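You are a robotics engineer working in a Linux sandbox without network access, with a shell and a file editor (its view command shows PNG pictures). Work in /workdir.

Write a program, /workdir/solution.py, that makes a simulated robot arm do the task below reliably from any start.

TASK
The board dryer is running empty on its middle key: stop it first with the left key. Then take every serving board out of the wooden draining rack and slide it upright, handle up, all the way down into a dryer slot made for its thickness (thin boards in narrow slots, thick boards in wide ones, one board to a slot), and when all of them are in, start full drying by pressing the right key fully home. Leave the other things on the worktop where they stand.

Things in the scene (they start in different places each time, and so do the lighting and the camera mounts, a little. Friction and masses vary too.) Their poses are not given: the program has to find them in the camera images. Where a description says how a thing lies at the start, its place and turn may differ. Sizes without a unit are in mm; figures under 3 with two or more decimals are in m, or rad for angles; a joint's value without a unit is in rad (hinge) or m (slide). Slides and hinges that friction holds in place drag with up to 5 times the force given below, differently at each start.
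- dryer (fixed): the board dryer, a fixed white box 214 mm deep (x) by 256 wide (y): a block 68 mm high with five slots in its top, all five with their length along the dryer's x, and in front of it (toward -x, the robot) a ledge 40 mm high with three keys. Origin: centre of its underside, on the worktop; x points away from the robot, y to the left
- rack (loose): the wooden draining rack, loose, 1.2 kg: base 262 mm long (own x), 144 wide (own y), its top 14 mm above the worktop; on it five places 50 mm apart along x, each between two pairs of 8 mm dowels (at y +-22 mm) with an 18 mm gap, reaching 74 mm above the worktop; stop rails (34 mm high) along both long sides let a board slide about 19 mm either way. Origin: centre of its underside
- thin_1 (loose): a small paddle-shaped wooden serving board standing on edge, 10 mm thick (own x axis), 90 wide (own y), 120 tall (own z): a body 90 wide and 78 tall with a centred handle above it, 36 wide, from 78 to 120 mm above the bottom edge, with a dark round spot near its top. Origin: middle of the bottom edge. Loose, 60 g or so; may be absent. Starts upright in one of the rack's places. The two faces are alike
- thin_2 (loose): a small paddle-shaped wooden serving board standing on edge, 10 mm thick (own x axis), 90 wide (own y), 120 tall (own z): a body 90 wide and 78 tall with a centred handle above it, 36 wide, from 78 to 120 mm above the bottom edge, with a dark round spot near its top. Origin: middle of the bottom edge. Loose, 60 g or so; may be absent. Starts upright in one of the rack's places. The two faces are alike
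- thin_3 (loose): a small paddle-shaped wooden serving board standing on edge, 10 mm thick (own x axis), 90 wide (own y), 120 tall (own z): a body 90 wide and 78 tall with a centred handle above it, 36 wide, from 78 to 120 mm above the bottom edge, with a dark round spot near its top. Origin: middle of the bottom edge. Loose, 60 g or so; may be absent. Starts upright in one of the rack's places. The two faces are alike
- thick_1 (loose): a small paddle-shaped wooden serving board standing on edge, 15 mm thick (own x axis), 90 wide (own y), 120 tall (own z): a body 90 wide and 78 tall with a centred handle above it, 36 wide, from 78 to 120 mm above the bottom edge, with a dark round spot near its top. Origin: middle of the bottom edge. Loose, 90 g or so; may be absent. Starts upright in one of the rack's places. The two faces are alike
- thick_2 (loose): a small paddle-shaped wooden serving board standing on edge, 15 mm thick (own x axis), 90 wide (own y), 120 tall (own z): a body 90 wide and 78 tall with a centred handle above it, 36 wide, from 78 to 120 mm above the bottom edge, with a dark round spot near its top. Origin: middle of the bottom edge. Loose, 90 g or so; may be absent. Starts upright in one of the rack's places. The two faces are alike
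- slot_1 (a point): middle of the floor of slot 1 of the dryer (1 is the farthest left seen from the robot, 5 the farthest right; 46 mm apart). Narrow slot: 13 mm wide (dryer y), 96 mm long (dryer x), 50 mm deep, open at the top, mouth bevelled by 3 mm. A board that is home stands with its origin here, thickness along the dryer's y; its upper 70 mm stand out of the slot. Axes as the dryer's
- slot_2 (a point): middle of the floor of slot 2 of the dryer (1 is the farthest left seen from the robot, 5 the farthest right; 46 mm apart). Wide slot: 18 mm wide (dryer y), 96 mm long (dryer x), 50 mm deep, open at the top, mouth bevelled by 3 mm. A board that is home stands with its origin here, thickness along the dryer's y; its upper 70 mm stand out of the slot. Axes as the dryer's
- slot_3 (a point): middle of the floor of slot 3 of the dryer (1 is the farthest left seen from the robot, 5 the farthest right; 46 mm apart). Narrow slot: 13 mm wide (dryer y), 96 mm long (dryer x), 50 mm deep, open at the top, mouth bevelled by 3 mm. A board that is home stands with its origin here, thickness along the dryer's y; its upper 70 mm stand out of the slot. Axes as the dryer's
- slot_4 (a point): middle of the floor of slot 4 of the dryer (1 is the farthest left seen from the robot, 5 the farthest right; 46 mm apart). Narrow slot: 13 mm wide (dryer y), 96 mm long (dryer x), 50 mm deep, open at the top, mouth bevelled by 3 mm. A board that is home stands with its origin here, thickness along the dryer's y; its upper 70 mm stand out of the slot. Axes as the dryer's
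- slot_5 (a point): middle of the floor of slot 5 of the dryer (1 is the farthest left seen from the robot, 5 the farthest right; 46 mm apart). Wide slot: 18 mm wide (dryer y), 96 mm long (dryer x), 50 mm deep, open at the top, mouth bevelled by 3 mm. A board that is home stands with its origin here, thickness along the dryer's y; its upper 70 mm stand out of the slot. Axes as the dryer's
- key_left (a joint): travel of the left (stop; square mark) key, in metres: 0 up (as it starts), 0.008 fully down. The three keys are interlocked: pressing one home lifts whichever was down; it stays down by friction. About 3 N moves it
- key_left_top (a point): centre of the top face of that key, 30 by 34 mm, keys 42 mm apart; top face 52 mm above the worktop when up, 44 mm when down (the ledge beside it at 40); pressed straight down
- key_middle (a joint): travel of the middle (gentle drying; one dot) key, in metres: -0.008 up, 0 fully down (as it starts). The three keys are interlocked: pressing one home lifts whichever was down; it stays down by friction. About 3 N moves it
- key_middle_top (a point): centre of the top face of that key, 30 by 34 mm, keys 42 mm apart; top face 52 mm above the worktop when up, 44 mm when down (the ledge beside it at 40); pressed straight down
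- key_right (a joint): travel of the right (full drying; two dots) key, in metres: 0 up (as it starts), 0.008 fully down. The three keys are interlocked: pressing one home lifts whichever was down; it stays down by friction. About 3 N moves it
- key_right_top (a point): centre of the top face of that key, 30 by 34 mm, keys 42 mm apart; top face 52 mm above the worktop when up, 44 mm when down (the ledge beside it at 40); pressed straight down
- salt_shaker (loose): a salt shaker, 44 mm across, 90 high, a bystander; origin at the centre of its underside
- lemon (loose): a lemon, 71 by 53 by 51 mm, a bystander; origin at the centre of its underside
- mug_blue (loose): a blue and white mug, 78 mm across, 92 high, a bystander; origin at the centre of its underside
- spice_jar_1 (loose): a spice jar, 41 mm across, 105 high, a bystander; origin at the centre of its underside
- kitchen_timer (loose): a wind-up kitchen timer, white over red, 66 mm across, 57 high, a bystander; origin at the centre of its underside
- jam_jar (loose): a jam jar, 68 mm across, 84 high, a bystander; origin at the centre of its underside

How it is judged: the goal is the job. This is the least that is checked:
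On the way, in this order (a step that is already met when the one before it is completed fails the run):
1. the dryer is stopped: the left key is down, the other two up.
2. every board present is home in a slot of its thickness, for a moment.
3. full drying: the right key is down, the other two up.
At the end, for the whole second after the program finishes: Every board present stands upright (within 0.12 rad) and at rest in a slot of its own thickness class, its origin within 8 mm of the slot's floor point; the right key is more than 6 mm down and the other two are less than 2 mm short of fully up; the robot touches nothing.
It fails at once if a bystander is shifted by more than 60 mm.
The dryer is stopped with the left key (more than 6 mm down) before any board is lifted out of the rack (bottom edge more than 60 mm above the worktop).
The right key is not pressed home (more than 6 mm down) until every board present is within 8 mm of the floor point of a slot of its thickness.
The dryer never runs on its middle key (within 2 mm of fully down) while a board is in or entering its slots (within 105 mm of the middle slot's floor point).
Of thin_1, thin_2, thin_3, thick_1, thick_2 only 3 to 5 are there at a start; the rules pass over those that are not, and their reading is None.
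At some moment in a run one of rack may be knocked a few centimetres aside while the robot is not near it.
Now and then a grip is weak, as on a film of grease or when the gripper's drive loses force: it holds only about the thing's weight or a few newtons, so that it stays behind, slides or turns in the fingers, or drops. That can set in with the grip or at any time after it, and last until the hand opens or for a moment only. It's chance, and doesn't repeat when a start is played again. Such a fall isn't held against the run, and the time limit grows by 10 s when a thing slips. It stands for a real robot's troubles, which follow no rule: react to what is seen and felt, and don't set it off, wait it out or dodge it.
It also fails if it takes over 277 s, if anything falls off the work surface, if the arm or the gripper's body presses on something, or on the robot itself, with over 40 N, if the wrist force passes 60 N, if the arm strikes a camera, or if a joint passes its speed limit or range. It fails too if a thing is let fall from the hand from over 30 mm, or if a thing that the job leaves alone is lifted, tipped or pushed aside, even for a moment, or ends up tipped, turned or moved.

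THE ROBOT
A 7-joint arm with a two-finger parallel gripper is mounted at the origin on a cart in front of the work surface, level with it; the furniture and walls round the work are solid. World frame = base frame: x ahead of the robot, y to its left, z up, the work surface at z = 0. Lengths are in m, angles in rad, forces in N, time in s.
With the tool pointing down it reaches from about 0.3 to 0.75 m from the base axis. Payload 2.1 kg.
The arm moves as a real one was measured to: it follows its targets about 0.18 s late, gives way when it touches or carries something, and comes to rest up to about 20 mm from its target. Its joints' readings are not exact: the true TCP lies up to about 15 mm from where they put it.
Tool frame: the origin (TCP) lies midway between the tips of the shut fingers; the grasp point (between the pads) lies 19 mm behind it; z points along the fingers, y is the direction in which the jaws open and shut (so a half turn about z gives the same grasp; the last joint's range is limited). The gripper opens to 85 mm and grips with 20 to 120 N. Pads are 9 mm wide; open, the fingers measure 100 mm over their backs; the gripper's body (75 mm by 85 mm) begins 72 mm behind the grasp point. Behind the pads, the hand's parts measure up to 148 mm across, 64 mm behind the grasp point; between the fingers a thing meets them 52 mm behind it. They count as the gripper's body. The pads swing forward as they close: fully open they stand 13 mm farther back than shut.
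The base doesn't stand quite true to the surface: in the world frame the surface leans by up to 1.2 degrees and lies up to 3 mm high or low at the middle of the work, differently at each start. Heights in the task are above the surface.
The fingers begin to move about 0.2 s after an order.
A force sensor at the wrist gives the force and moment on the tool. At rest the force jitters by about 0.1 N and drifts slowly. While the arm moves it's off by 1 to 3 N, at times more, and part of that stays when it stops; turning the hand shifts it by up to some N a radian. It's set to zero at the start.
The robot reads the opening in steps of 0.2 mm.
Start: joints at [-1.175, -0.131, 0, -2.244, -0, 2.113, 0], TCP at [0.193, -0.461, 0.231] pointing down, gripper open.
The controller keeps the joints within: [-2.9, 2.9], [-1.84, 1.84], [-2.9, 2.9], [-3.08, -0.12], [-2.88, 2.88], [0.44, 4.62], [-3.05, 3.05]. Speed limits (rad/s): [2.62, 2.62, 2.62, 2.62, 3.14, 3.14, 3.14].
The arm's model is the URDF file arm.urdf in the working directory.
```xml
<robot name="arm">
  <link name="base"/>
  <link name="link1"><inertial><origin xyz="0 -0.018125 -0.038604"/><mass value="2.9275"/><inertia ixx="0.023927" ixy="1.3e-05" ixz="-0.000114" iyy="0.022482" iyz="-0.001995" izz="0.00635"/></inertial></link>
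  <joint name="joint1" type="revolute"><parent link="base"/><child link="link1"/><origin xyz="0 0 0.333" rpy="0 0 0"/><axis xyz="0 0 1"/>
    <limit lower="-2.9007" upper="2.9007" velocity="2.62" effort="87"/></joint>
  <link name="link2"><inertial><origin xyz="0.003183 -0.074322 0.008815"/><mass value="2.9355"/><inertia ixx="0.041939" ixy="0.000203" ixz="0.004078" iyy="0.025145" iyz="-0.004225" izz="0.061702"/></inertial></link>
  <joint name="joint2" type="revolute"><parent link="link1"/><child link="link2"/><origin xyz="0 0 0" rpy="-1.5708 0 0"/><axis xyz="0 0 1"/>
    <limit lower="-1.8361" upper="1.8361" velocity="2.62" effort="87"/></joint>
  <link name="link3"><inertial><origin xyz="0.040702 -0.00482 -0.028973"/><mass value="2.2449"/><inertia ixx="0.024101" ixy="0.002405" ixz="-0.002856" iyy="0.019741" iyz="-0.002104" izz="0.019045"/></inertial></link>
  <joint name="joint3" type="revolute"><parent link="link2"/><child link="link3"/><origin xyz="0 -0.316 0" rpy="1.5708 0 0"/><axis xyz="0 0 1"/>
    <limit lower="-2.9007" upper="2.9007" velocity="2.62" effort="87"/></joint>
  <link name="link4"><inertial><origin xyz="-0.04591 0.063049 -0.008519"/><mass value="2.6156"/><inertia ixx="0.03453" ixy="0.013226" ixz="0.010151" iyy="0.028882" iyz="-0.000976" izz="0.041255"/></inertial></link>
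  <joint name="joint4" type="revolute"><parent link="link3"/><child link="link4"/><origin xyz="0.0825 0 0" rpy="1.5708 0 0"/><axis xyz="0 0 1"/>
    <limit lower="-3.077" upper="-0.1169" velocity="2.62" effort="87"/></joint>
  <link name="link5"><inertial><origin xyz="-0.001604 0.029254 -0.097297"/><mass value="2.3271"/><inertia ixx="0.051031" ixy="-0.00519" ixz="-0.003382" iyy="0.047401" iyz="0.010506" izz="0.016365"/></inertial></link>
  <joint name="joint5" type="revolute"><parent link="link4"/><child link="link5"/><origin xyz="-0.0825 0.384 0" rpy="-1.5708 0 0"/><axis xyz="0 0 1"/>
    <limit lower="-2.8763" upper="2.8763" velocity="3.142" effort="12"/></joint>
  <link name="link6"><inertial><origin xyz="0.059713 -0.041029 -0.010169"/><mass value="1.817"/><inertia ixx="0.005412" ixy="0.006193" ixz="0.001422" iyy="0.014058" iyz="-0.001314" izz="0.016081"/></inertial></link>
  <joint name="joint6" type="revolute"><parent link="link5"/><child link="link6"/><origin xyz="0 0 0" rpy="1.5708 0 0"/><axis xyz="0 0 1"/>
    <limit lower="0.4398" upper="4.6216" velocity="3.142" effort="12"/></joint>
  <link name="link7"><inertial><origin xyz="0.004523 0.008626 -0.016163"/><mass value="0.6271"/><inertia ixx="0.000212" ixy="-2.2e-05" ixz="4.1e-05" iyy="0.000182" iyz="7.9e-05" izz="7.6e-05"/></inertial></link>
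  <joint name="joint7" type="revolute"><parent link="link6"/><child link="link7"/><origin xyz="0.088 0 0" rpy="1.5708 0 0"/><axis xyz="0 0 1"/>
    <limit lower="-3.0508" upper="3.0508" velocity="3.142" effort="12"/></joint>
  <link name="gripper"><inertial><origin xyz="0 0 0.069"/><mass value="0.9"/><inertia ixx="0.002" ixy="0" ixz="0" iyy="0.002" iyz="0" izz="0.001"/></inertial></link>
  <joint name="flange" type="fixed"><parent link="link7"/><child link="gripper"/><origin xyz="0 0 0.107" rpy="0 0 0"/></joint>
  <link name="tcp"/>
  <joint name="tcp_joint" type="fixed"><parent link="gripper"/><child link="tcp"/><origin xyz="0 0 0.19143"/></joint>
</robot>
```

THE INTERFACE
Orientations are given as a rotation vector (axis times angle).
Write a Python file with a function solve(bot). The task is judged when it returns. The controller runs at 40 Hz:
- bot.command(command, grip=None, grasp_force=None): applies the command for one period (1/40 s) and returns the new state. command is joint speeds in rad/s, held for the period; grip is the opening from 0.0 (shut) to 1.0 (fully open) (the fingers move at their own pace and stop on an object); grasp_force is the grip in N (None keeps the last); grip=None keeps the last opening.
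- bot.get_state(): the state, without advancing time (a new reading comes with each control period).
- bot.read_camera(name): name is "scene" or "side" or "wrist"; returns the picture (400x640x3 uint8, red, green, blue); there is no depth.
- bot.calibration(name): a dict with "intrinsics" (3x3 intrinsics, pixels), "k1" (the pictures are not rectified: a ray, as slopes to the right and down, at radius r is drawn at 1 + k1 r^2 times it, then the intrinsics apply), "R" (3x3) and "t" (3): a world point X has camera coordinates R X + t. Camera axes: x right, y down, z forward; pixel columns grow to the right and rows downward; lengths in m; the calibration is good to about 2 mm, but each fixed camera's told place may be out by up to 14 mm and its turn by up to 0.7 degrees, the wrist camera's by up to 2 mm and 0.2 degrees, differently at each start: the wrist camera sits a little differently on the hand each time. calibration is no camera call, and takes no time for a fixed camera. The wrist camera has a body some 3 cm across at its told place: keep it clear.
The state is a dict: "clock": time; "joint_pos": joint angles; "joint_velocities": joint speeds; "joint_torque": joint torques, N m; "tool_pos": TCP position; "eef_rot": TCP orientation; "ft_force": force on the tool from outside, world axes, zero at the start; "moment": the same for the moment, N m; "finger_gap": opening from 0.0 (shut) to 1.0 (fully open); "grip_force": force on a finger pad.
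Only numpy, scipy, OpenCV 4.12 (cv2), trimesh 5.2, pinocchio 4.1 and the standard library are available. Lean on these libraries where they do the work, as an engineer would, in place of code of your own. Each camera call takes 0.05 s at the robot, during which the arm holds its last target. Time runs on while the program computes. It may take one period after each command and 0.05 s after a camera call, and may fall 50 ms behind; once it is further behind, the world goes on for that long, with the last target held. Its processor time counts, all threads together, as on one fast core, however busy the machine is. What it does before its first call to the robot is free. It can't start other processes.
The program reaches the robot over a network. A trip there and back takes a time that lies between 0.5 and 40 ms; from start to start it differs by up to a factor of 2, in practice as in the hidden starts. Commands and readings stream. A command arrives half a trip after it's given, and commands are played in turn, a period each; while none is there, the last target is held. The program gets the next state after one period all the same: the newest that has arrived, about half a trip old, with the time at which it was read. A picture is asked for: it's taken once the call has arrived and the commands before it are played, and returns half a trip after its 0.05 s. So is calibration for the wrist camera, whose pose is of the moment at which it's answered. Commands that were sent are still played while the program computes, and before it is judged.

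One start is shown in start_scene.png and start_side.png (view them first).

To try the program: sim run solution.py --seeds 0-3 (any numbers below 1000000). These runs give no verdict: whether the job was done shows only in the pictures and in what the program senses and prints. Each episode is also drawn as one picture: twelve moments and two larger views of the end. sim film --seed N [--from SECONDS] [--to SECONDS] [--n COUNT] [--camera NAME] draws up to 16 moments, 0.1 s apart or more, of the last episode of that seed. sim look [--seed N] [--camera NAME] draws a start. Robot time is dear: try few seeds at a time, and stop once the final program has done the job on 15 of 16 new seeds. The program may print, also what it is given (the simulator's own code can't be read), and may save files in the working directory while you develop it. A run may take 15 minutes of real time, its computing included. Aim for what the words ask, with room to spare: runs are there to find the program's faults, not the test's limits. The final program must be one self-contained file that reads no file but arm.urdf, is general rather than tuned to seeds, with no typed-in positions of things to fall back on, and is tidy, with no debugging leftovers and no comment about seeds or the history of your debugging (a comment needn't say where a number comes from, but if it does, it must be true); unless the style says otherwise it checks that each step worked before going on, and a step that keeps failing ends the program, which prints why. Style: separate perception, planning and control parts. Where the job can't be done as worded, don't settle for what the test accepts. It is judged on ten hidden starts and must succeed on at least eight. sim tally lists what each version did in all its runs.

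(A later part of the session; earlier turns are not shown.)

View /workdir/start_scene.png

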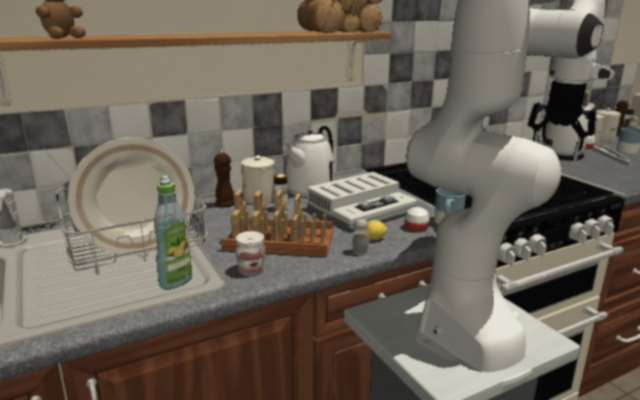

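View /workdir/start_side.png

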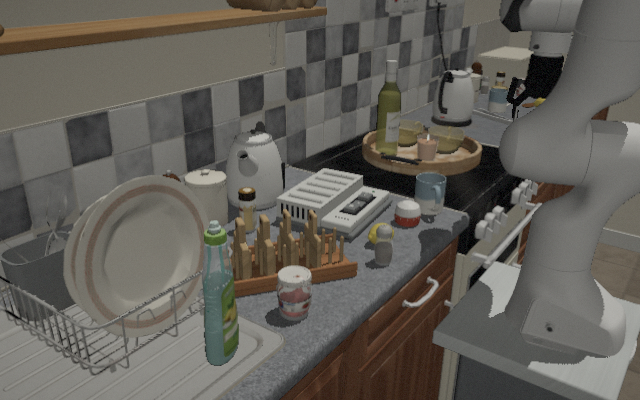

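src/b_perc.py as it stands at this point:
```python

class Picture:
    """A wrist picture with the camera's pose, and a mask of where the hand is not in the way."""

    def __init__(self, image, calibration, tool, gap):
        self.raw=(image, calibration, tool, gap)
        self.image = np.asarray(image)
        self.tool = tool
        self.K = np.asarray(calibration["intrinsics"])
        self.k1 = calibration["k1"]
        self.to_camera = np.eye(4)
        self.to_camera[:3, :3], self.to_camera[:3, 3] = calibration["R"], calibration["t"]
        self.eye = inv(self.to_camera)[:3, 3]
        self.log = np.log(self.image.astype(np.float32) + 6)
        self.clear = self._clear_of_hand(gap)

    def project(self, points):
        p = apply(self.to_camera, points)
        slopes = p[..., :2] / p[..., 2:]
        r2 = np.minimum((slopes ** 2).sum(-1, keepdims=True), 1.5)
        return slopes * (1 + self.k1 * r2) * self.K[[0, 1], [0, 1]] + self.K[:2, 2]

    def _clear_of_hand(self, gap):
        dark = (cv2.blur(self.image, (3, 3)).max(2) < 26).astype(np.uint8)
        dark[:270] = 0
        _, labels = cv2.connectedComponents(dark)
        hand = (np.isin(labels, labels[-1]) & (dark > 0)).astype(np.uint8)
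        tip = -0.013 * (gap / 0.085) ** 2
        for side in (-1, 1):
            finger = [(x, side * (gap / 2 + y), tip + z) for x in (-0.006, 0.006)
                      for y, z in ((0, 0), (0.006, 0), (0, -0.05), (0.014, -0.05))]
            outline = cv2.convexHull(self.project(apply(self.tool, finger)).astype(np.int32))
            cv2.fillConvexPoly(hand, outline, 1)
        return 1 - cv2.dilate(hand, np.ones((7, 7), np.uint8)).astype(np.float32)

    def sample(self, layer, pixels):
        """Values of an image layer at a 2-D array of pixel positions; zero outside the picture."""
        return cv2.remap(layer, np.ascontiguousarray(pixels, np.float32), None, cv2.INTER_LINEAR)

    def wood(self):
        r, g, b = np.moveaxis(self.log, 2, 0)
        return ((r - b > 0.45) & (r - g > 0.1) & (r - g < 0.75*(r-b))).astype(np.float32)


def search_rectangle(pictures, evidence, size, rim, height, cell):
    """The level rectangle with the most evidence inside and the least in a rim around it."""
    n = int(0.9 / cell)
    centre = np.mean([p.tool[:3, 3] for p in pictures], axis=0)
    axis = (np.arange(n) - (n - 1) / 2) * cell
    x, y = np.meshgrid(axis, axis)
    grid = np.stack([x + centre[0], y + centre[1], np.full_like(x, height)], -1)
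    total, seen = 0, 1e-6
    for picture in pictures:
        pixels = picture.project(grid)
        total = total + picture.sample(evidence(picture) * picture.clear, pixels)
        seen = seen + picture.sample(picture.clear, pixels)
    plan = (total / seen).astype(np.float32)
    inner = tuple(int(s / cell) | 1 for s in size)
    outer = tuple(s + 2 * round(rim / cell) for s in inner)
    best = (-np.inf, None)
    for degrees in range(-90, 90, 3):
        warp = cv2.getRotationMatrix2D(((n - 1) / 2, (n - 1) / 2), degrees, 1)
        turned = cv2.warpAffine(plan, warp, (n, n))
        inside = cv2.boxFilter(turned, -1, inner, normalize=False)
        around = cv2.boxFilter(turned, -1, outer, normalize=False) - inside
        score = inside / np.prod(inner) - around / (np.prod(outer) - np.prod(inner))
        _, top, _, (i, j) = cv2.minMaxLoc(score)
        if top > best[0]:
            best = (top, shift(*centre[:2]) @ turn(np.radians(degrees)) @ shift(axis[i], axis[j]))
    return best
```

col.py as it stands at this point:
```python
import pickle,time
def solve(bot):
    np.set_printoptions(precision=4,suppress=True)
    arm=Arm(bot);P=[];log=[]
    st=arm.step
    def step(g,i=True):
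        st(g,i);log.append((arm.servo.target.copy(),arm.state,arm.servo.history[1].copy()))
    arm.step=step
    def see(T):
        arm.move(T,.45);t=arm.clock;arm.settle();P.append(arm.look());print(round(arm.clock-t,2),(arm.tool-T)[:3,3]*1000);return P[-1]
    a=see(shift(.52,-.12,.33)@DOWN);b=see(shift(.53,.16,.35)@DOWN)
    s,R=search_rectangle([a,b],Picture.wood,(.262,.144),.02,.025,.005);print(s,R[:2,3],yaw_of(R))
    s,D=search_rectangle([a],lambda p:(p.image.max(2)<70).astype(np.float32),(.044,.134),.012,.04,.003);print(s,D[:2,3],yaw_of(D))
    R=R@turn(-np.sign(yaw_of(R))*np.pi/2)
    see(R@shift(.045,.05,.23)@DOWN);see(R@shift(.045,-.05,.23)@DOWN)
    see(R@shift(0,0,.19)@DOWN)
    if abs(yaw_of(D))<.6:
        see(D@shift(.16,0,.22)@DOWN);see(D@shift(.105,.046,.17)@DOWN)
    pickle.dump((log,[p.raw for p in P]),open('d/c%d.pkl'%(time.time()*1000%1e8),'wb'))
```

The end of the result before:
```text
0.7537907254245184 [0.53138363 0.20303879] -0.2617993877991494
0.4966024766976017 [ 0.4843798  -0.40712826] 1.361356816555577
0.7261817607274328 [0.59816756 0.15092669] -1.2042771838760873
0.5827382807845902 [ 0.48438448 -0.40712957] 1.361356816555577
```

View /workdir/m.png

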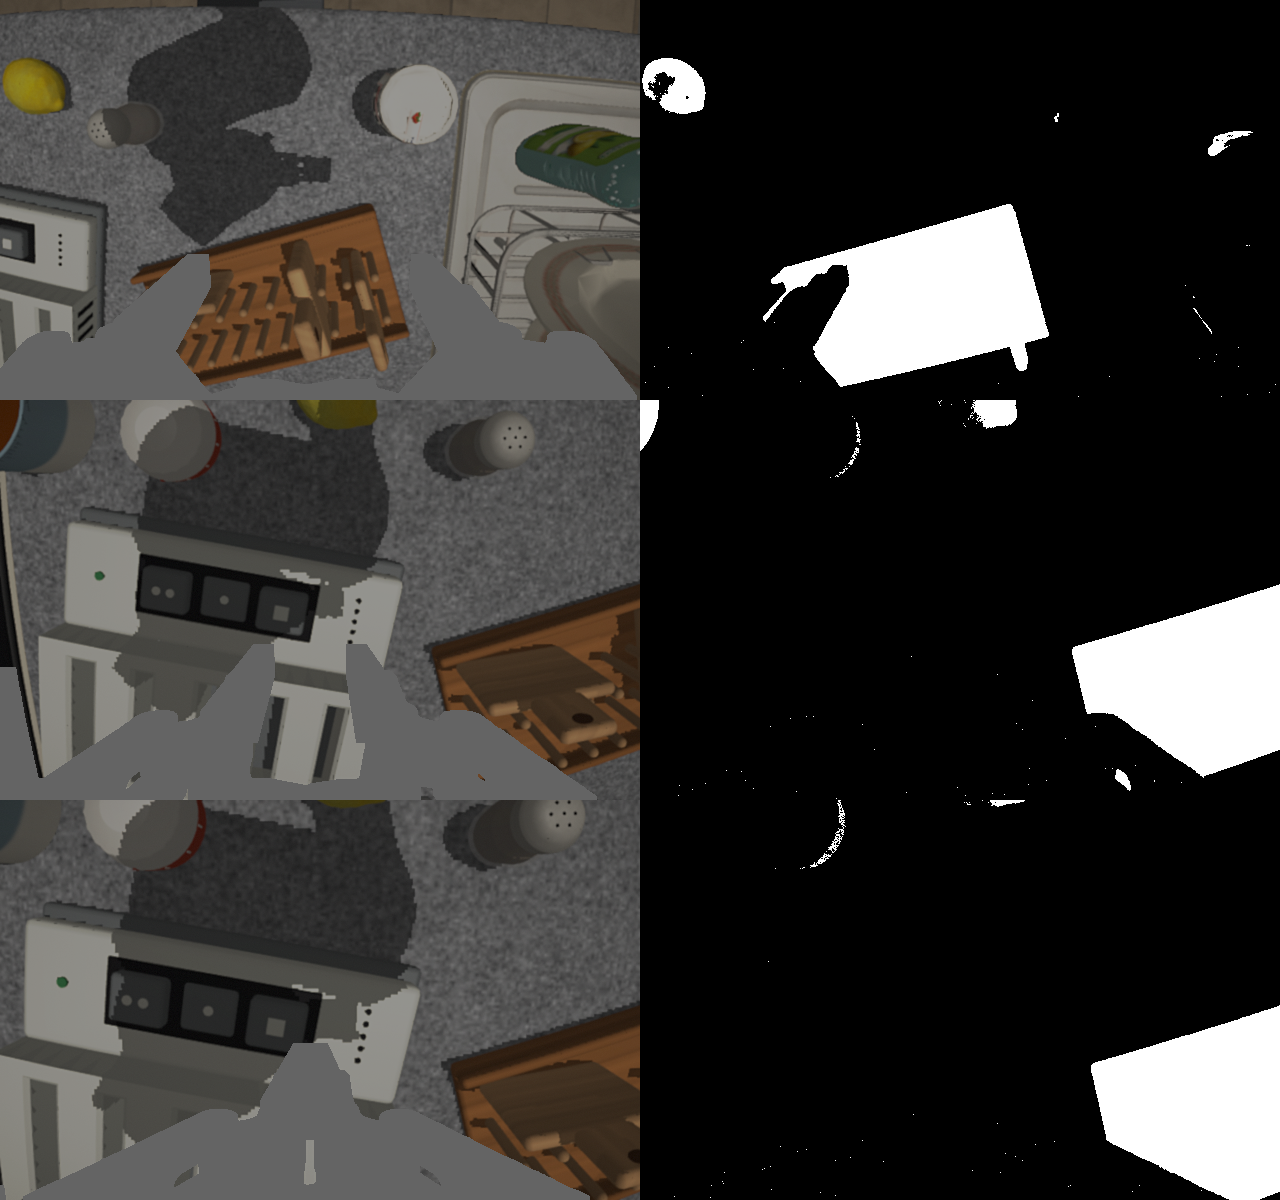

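```bash
cd /workdir; python - <<'E'
s=open('src/b_perc.py').read()
s=s[:s.index('def search_rectangle')]+'''def search_plan(pictures, layer, patches, height, cell):
    """Matches a pattern of rectangles (x size, y size, y offset, value) to a top view.

    Returns the correlation and the pattern's pose, with its yaw within a quarter turn of zero.
    """
    n = int(0.8 / cell)
    centre = np.mean([p.tool[:3, 3] for p in pictures], axis=0)
    axis = (np.arange(n) - (n - 1) / 2) * cell
    x, y = np.meshgrid(axis, axis)
    grid = np.stack([x + centre[0], y + centre[1], np.full_like(x, height)], -1)
    total, seen = 0, 1e-6
    for picture in pictures:
        pixels = picture.project(grid)
        total = total + picture.sample(layer(picture) * picture.clear, pixels)
        seen = seen + picture.sample(picture.clear, pixels)
    plan = (total / seen + np.random.default_rng(0).normal(0, 0.05, x.shape)).astype(np.float32)

    rx, ry = (round(size / 2 / cell) for size in patches[0][:2])
    x, y = np.meshgrid(np.arange(-rx, rx + 1) * cell, np.arange(-ry, ry + 1) * cell)
    pattern = np.full(x.shape, patches[0][3], np.float32)
    for size_x, size_y, offset, value in patches[1:]:
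        pattern[(abs(x) < size_x / 2) & (abs(y - offset) < size_y / 2)] = value

    best = (-np.inf, None)
    for degrees in range(-90, 90, 3):
        warp = cv2.getRotationMatrix2D(((n - 1) / 2, (n - 1) / 2), degrees, 1)
        turned = cv2.warpAffine(plan, warp, (n, n), borderMode=cv2.BORDER_REFLECT)
        _, score, _, (i, j) = cv2.minMaxLoc(cv2.matchTemplate(turned, pattern, cv2.TM_CCOEFF_NORMED))
        if score > best[0]:
            best = (score, shift(*centre[:2]) @ turn(np.radians(degrees)) @ shift(axis[i + rx], axis[j + ry]))
    return best

RACK_PAT=[(.302,.184,0,0),(.262,.144,0,1)]
DRY_PAT=[(.068,.2,0,1),(.044,.134,0,0)]+[(.028,.031,y,.5) for y in (-.042,0,.042)]
'''
open('src/b_perc.py','w').write(s)
s=open('col.py').read()
s=s.replace("search_rectangle([a,b],Picture.wood,(.262,.144),.02,.025,.005)","search_plan([a,b],Picture.wood,RACK_PAT,.025,.005)").replace("search_rectangle([a],lambda p:(p.image.max(2)<70).astype(np.float32),(.044,.134),.012,.04,.003)","search_plan([a],lambda p:p.log[...,1],DRY_PAT,.04,.003)")
s=s.replace("R=R@turn(-np.sign(yaw_of(R))*np.pi/2)","R=R@turn(-np.copysign(1,yaw_of(R))*np.pi/2)")
open('col.py','w').write(s)
E
cat src/a_head.py src/b_perc.py src/c_control.py > lib.py
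python - <<'E'
exec(open('lib.py').read())
import pickle,time
for f in ['s146146','s146150']:
    log,sh=pickle.load(open(f'd/{f}.pkl','rb'))
    P=[Picture(s[1],s[2],pose(s[3]['tool_pos'],s[3]['eef_rot']),s[3]['finger_gap']*.085) for s in sh[2:]]
    t=time.time()
    s,R=search_plan(P[1:3],Picture.wood,RACK_PAT,.025,.005);print(s,R[:2,3],yaw_of(R))
    s,D=search_plan(P[:1],lambda p:p.log[...,1],DRY_PAT,.04,.003);print(s,D[:2,3],yaw_of(D),time.time()-t)
E
cat lib.py col.py > p2.py; sim run p2.py --seeds 2-3
```

```text
0.8663313388824463 [0.53138363 0.20303879] -0.2617993877991494
0.532527506351471 [0.60106206 0.04219288] -0.7853981633974483 0.214003324508667
0.8315209150314331 [0.59629796 0.15267739] -1.2566370614359172
0.5644873380661011 [ 0.45868429 -0.17049806] -0.15707963267948966 0.18034911155700684
seed 2: ran (16.47 s, 0.1 s of it while the program computed)
  peaks (forces smoothed over 0.04 s; joint_speed as a share of its limit): {'wrist_N': 1.55, 'joint_speed': 0.7}
  printed:
    0.88 [-0.5944  0.1576  0.2332]
    0.54 [0.2804 0.1727 0.3583]
    0.8929829001426697 [0.5491 0.1792] 0.05235987755982989
    0.9049710631370544 [ 0.5089 -0.1333] 0.0
    0.23 [ 0.2101 -0.5919 -0.0514]
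    1.34 [ 0.3514  0.1423 -0.7151]
    0.98 [-0.1679 -0.2611  0.4487]
    0.64 [ 0.1312  0.095  -0.1267]
    1.23 [ 0.1071 -0.3068 -0.4762]
seed 3: ran (17.11 s, 0.12 s of it while the program computed)
  peaks (forces smoothed over 0.04 s; joint_speed as a share of its limit): {'wrist_N': 1.63, 'joint_speed': 0.48}
  printed:
    0.88 [-0.5961  0.1545  0.2336]
    0.53 [0.2788 0.1724 0.3577]
    0.9393630027770996 [0.4964 0.1558] 0.8901179185171081
    0.6936824917793274 [ 0.4972 -0.1733] -0.10471975511965978
    1.21 [-0.1278  0.0593  0.3431]
    1.83 [ 0.316   0.6002 -0.6588]
    0.88 [ 0.3468 -0.148   0.2934]
    0.71 [-0.2899  0.5736 -0.0744]
    1.48 [-0.0079 -0.6539 -0.4579]
seed 2 drawn, picture: /workdir/pics/film_5_2.png
seed 3 drawn, picture: /workdir/pics/film_5_3.png
2 run
```

```bash
cd /workdir; python - <<'E'
s=open('src/b_perc.py').read()
s=s.replace("""    plan = (total / seen + np.random.default_rng(0).normal(0, 0.05, x.shape)).astype(np.float32)
""","""    plan = np.where(seen > 0.5, total / seen, total.sum() / seen.sum())
    plan = (plan + 0.05 * (np.indices(plan.shape).sum(0) % 2)).astype(np.float32)  # blank areas must not match
""")
open('src/b_perc.py','w').write(s)
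E
cat src/a_head.py src/b_perc.py src/c_control.py > lib.py;cat lib.py col.py > p2.py; sim run p2.py --seeds 4-8 | grep -v '\[.*\]$'
python - <<'E'
import pickle,glob,cv2,numpy as np,os
F=sorted(glob.glob('d/c*.pkl'),key=os.path.getmtime);print(F)
D=[pickle.load(open(f,'rb'))[1] for f in F]
cv2.imwrite('m.png',np.vstack([np.hstack([d[i][0][:,:,::-1] for i in (2,4,5)]) for d in D[:4]]))
cv2.imwrite('m2.png',np.vstack([np.hstack([d[i][0][:,:,::-1] for i in (2,4,6)]) for d in D[4:]]))
E
```

View /workdir/m.png

View /workdir/m2.png

```text
seed 4: ran (19.27 s, 0.1 s of it while the program computed)
  peaks (forces smoothed over 0.04 s; joint_speed as a share of its limit): {'wrist_N': 1.59, 'joint_speed': 0.58}
  printed:
    0.8979535102844238 [0.5333 0.1402] 0.6283185307179586
    0.9096722602844238 [ 0.5338 -0.1615] -0.05235987755982989
seed 5: ran (16.87 s, 0.12 s of it while the program computed)
  peaks (forces smoothed over 0.04 s; joint_speed as a share of its limit): {'wrist_N': 1.57, 'joint_speed': 0.69}
  printed:
    0.9112485647201538 [0.4987 0.1659] 0.2617993877991494
    0.8942905068397522 [ 0.5278 -0.1403] -0.10471975511965978
seed 6: ran (18.05 s, 0.1 s of it while the program computed)
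  peaks (forces smoothed over 0.04 s; joint_speed as a share of its limit): {'wrist_N': 1.68, 'joint_speed': 0.39}
  printed:
    0.9007265567779541 [0.5563 0.1505] -0.9948376736367679
    0.8867071866989136 [ 0.5186 -0.1667] -0.05235987755982989
seed 7: ran (21.17 s, 0.11 s of it while the program computed)
  peaks (forces smoothed over 0.04 s; joint_speed as a share of its limit): {'wrist_N': 1.7, 'joint_speed': 0.4}
  printed:
    0.9386157989501953 [0.5224 0.1671] -1.5707963267948966
    0.8753957152366638 [ 0.5223 -0.1342] -0.10471975511965978
seed 8: ran (19.04 s, 0.09 s of it while the program computed)
  peaks (forces smoothed over 0.04 s; joint_speed as a share of its limit): {'wrist_N': 1.56, 'joint_speed': 0.7}
  printed:
    0.911585807800293 [0.5357 0.1563] 0.5235987755982988
    0.9158311486244202 [ 0.5283 -0.1256] 0.20943951023931953
seed 4 drawn, picture: /workdir/pics/film_10_4.png
seed 5 drawn, picture: /workdir/pics/film_10_5.png
seed 6 drawn, picture: /workdir/pics/film_10_6.png
seed 7 drawn, picture: /workdir/pics/film_10_7.png
seed 8 drawn, picture: /workdir/pics/film_10_8.png
5 run
['d/c14909383.pkl', 'd/c14910394.pkl', 'd/c14963466.pkl', 'd/c14965724.pkl', 'd/c14967141.pkl', 'd/c14969579.pkl', 'd/c15004113.pkl']
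```

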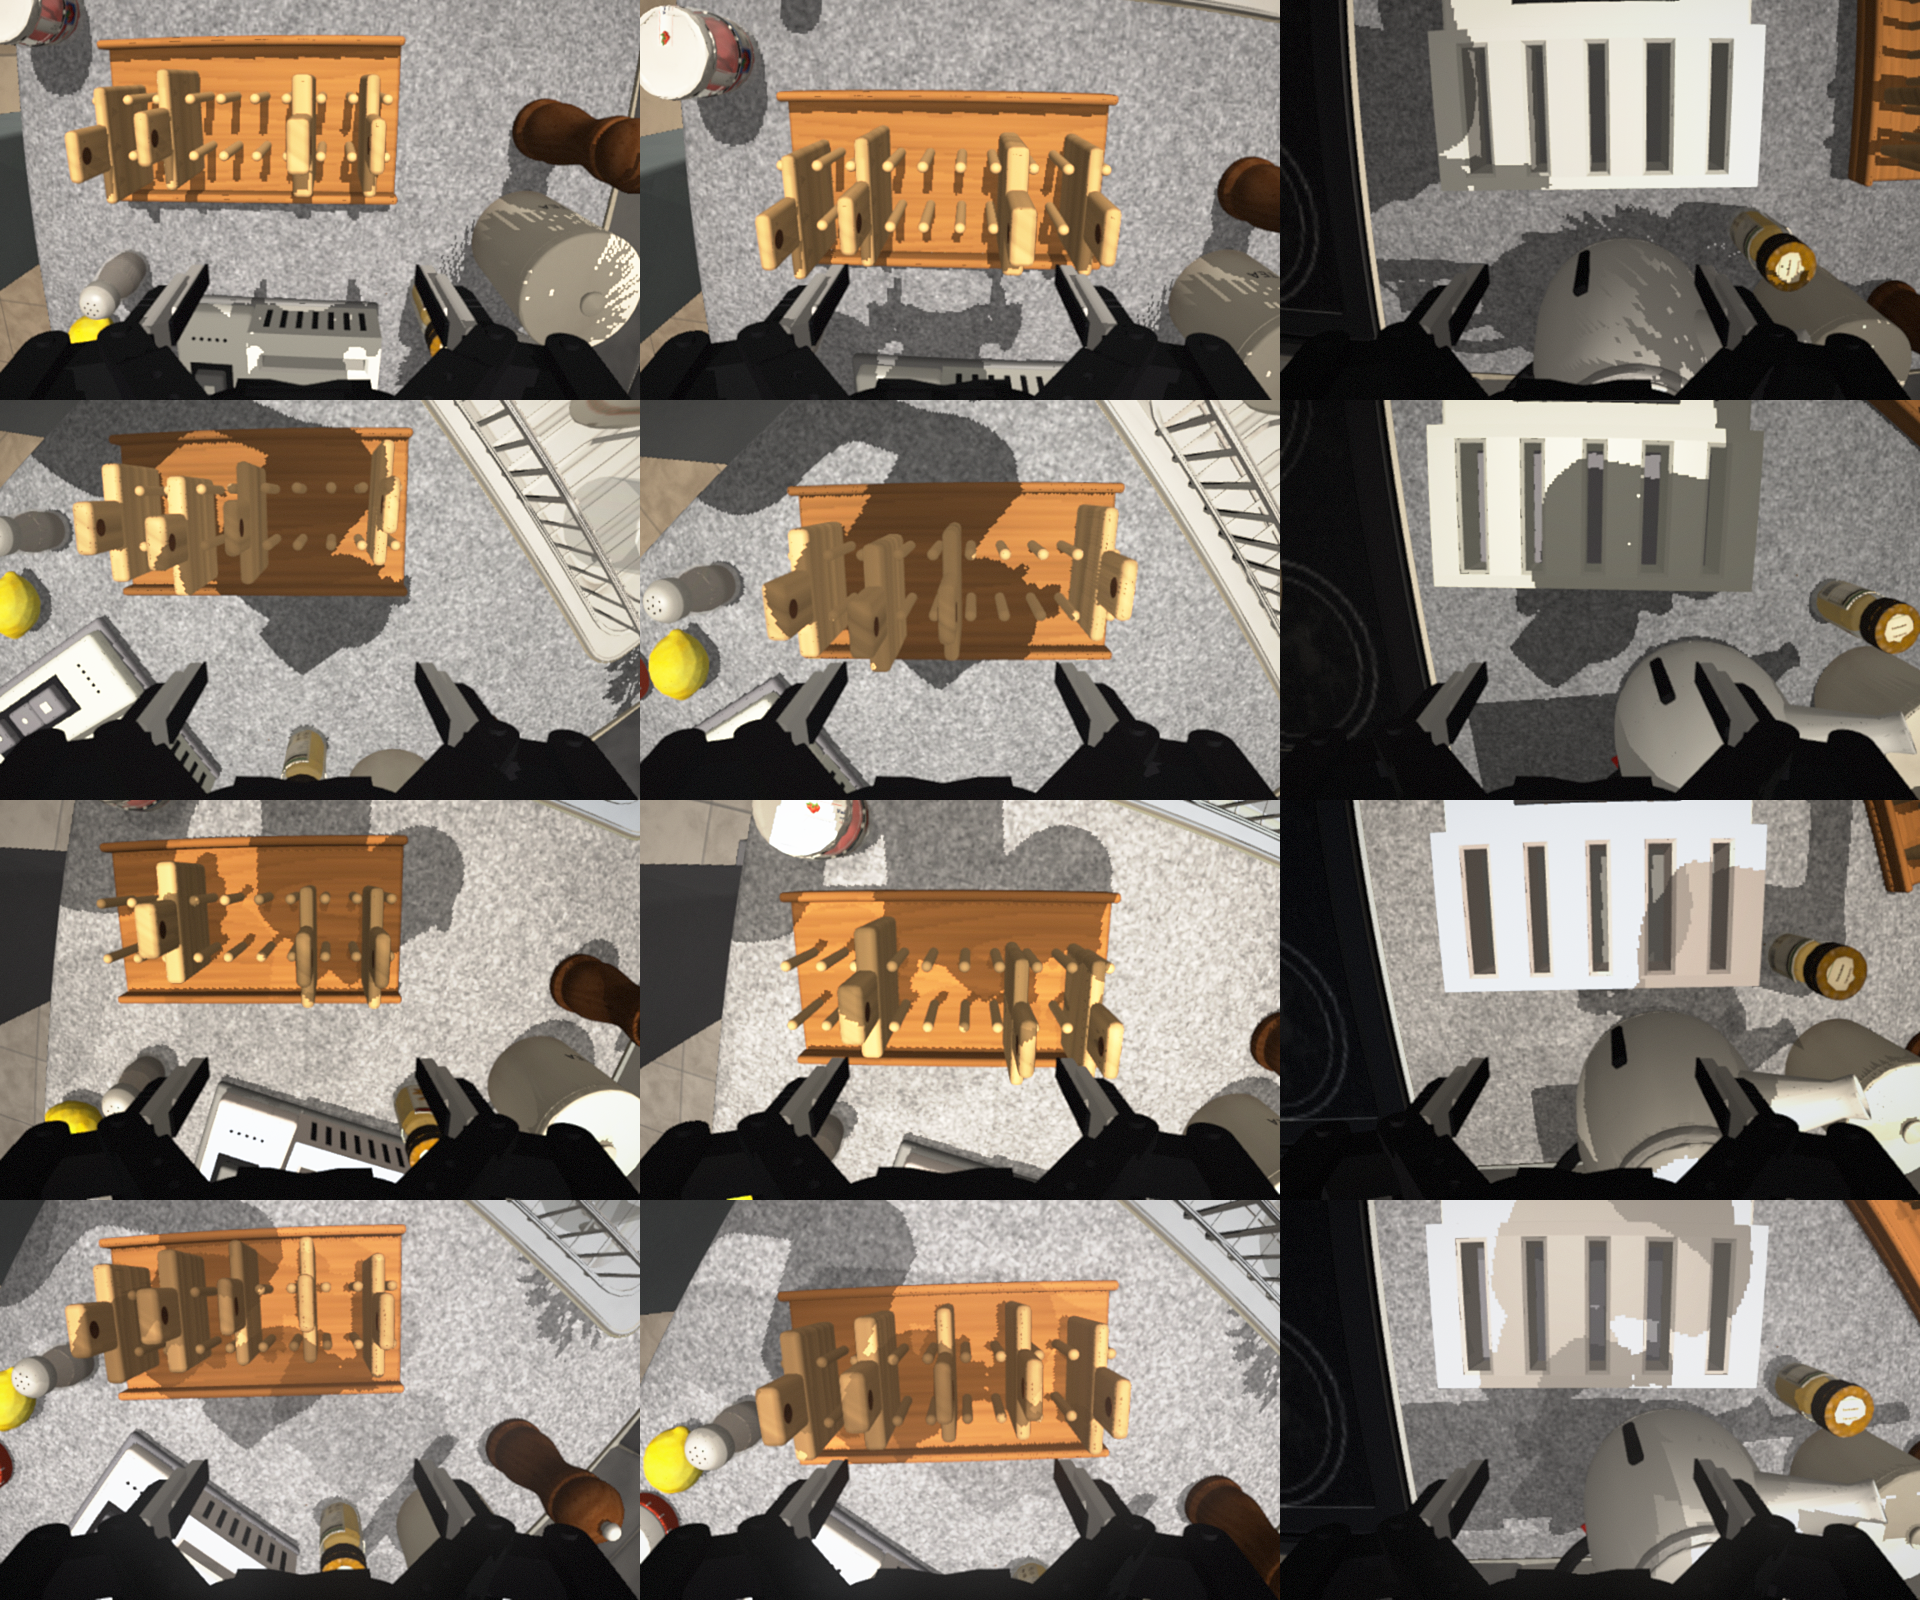

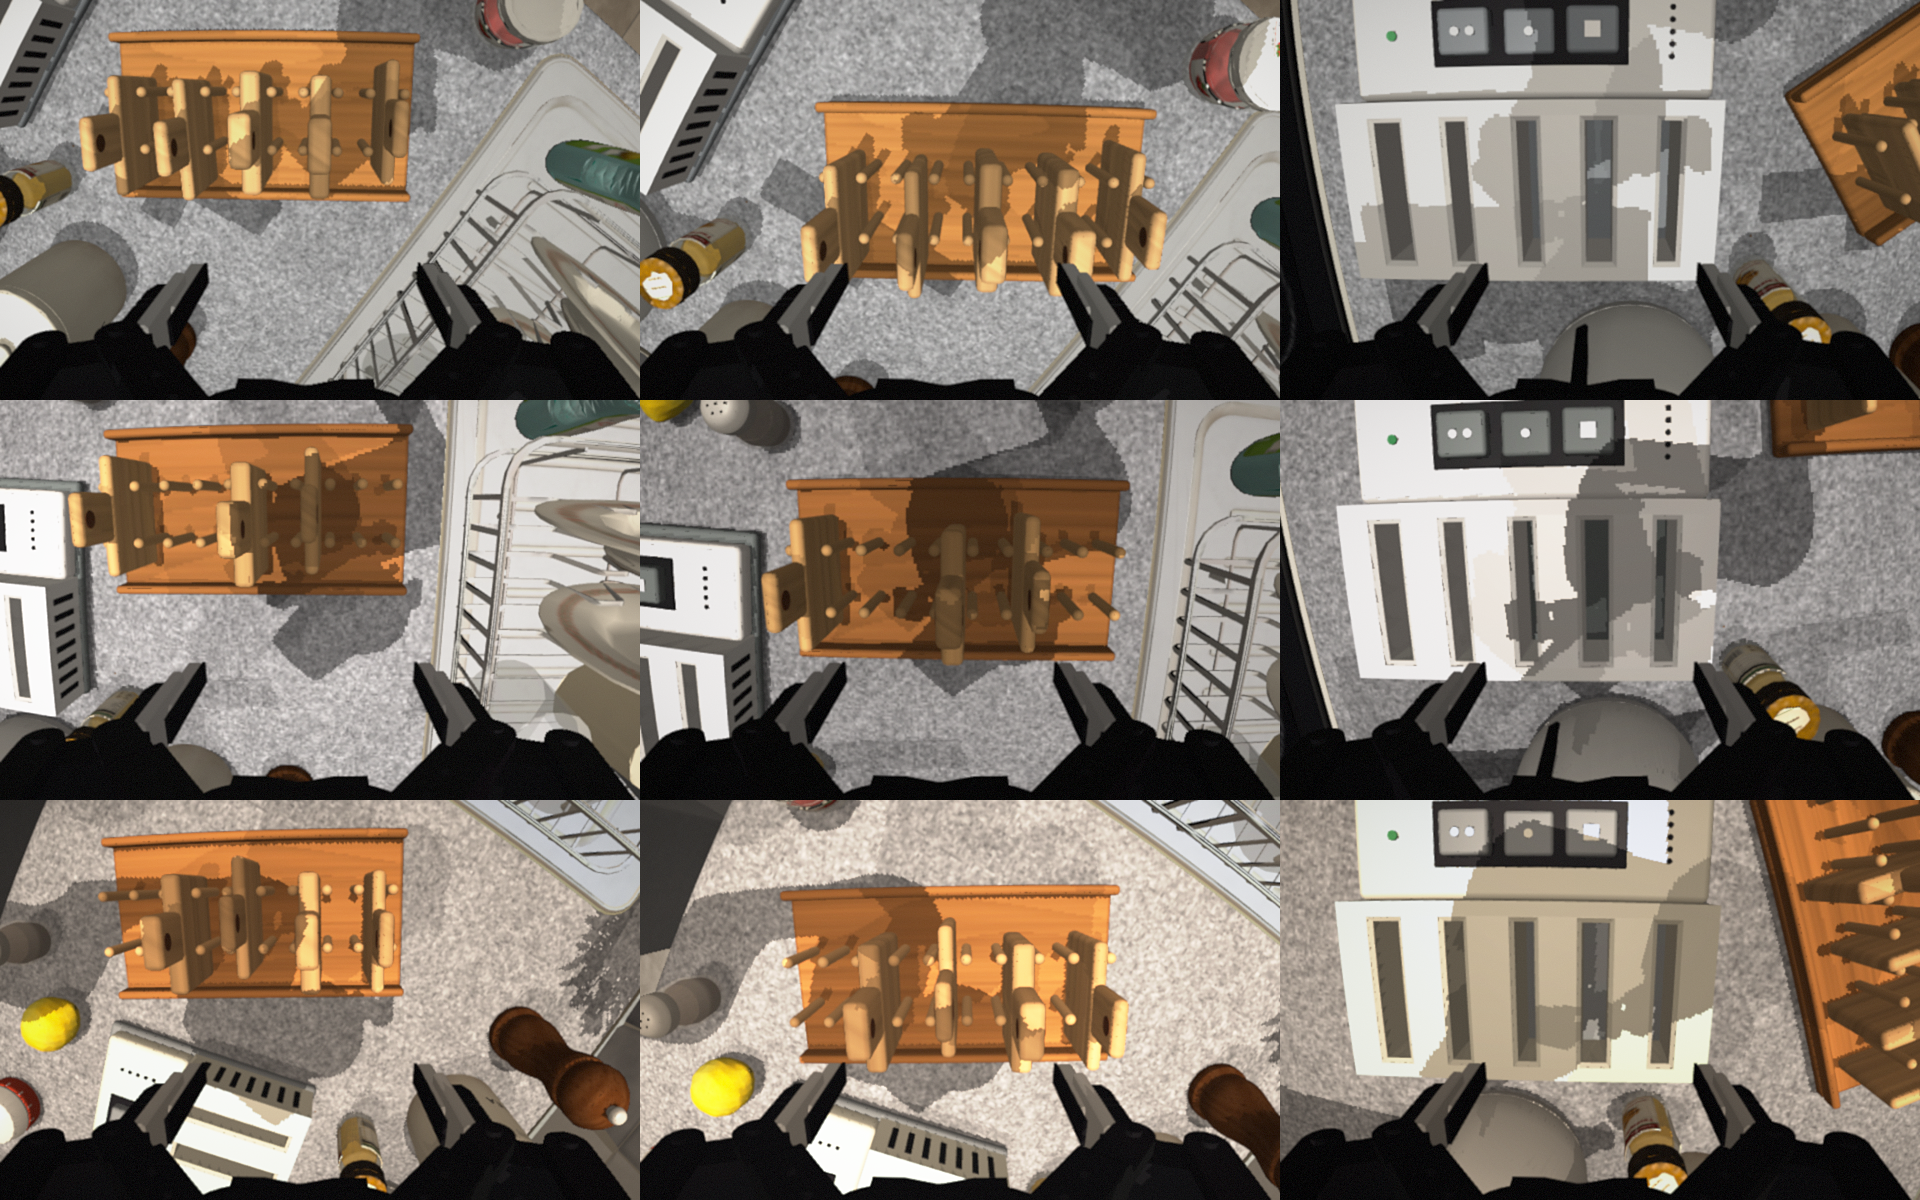

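```bash
cd /workdir; python - <<'E'
import pickle,glob,cv2,numpy as np,os
F=sorted(glob.glob('d/c*.pkl'),key=os.path.getmtime)
D=[pickle.load(open(f,'rb'))[1] for f in F]
o=[]
for d in D:
    im=d[4][0][60:320,100:550].astype(np.float32);L=np.log(cv2.GaussianBlur(im,(0,0),.6)+2)
    r,g,b=np.moveaxis(L,2,0)
    c=lambda x,lo,hi:cv2.applyColorMap(np.clip((x-lo)/(hi-lo)*255,0,255).astype(np.uint8),cv2.COLORMAP_TURBO)
    H=np.histogram2d((r-g).ravel(),(r-b).ravel(),bins=[260,450],range=[[-.1,.9],[-.2,1.6]])[0]
    o.append(np.hstack([im[:,:,::-1].astype(np.uint8),c(r-g,0,.8),c(r-b,0,1.5),c(np.log1p(H),0,5)]))
cv2.imwrite('m.png',np.vstack(o))
E
```

View /workdir/m.png

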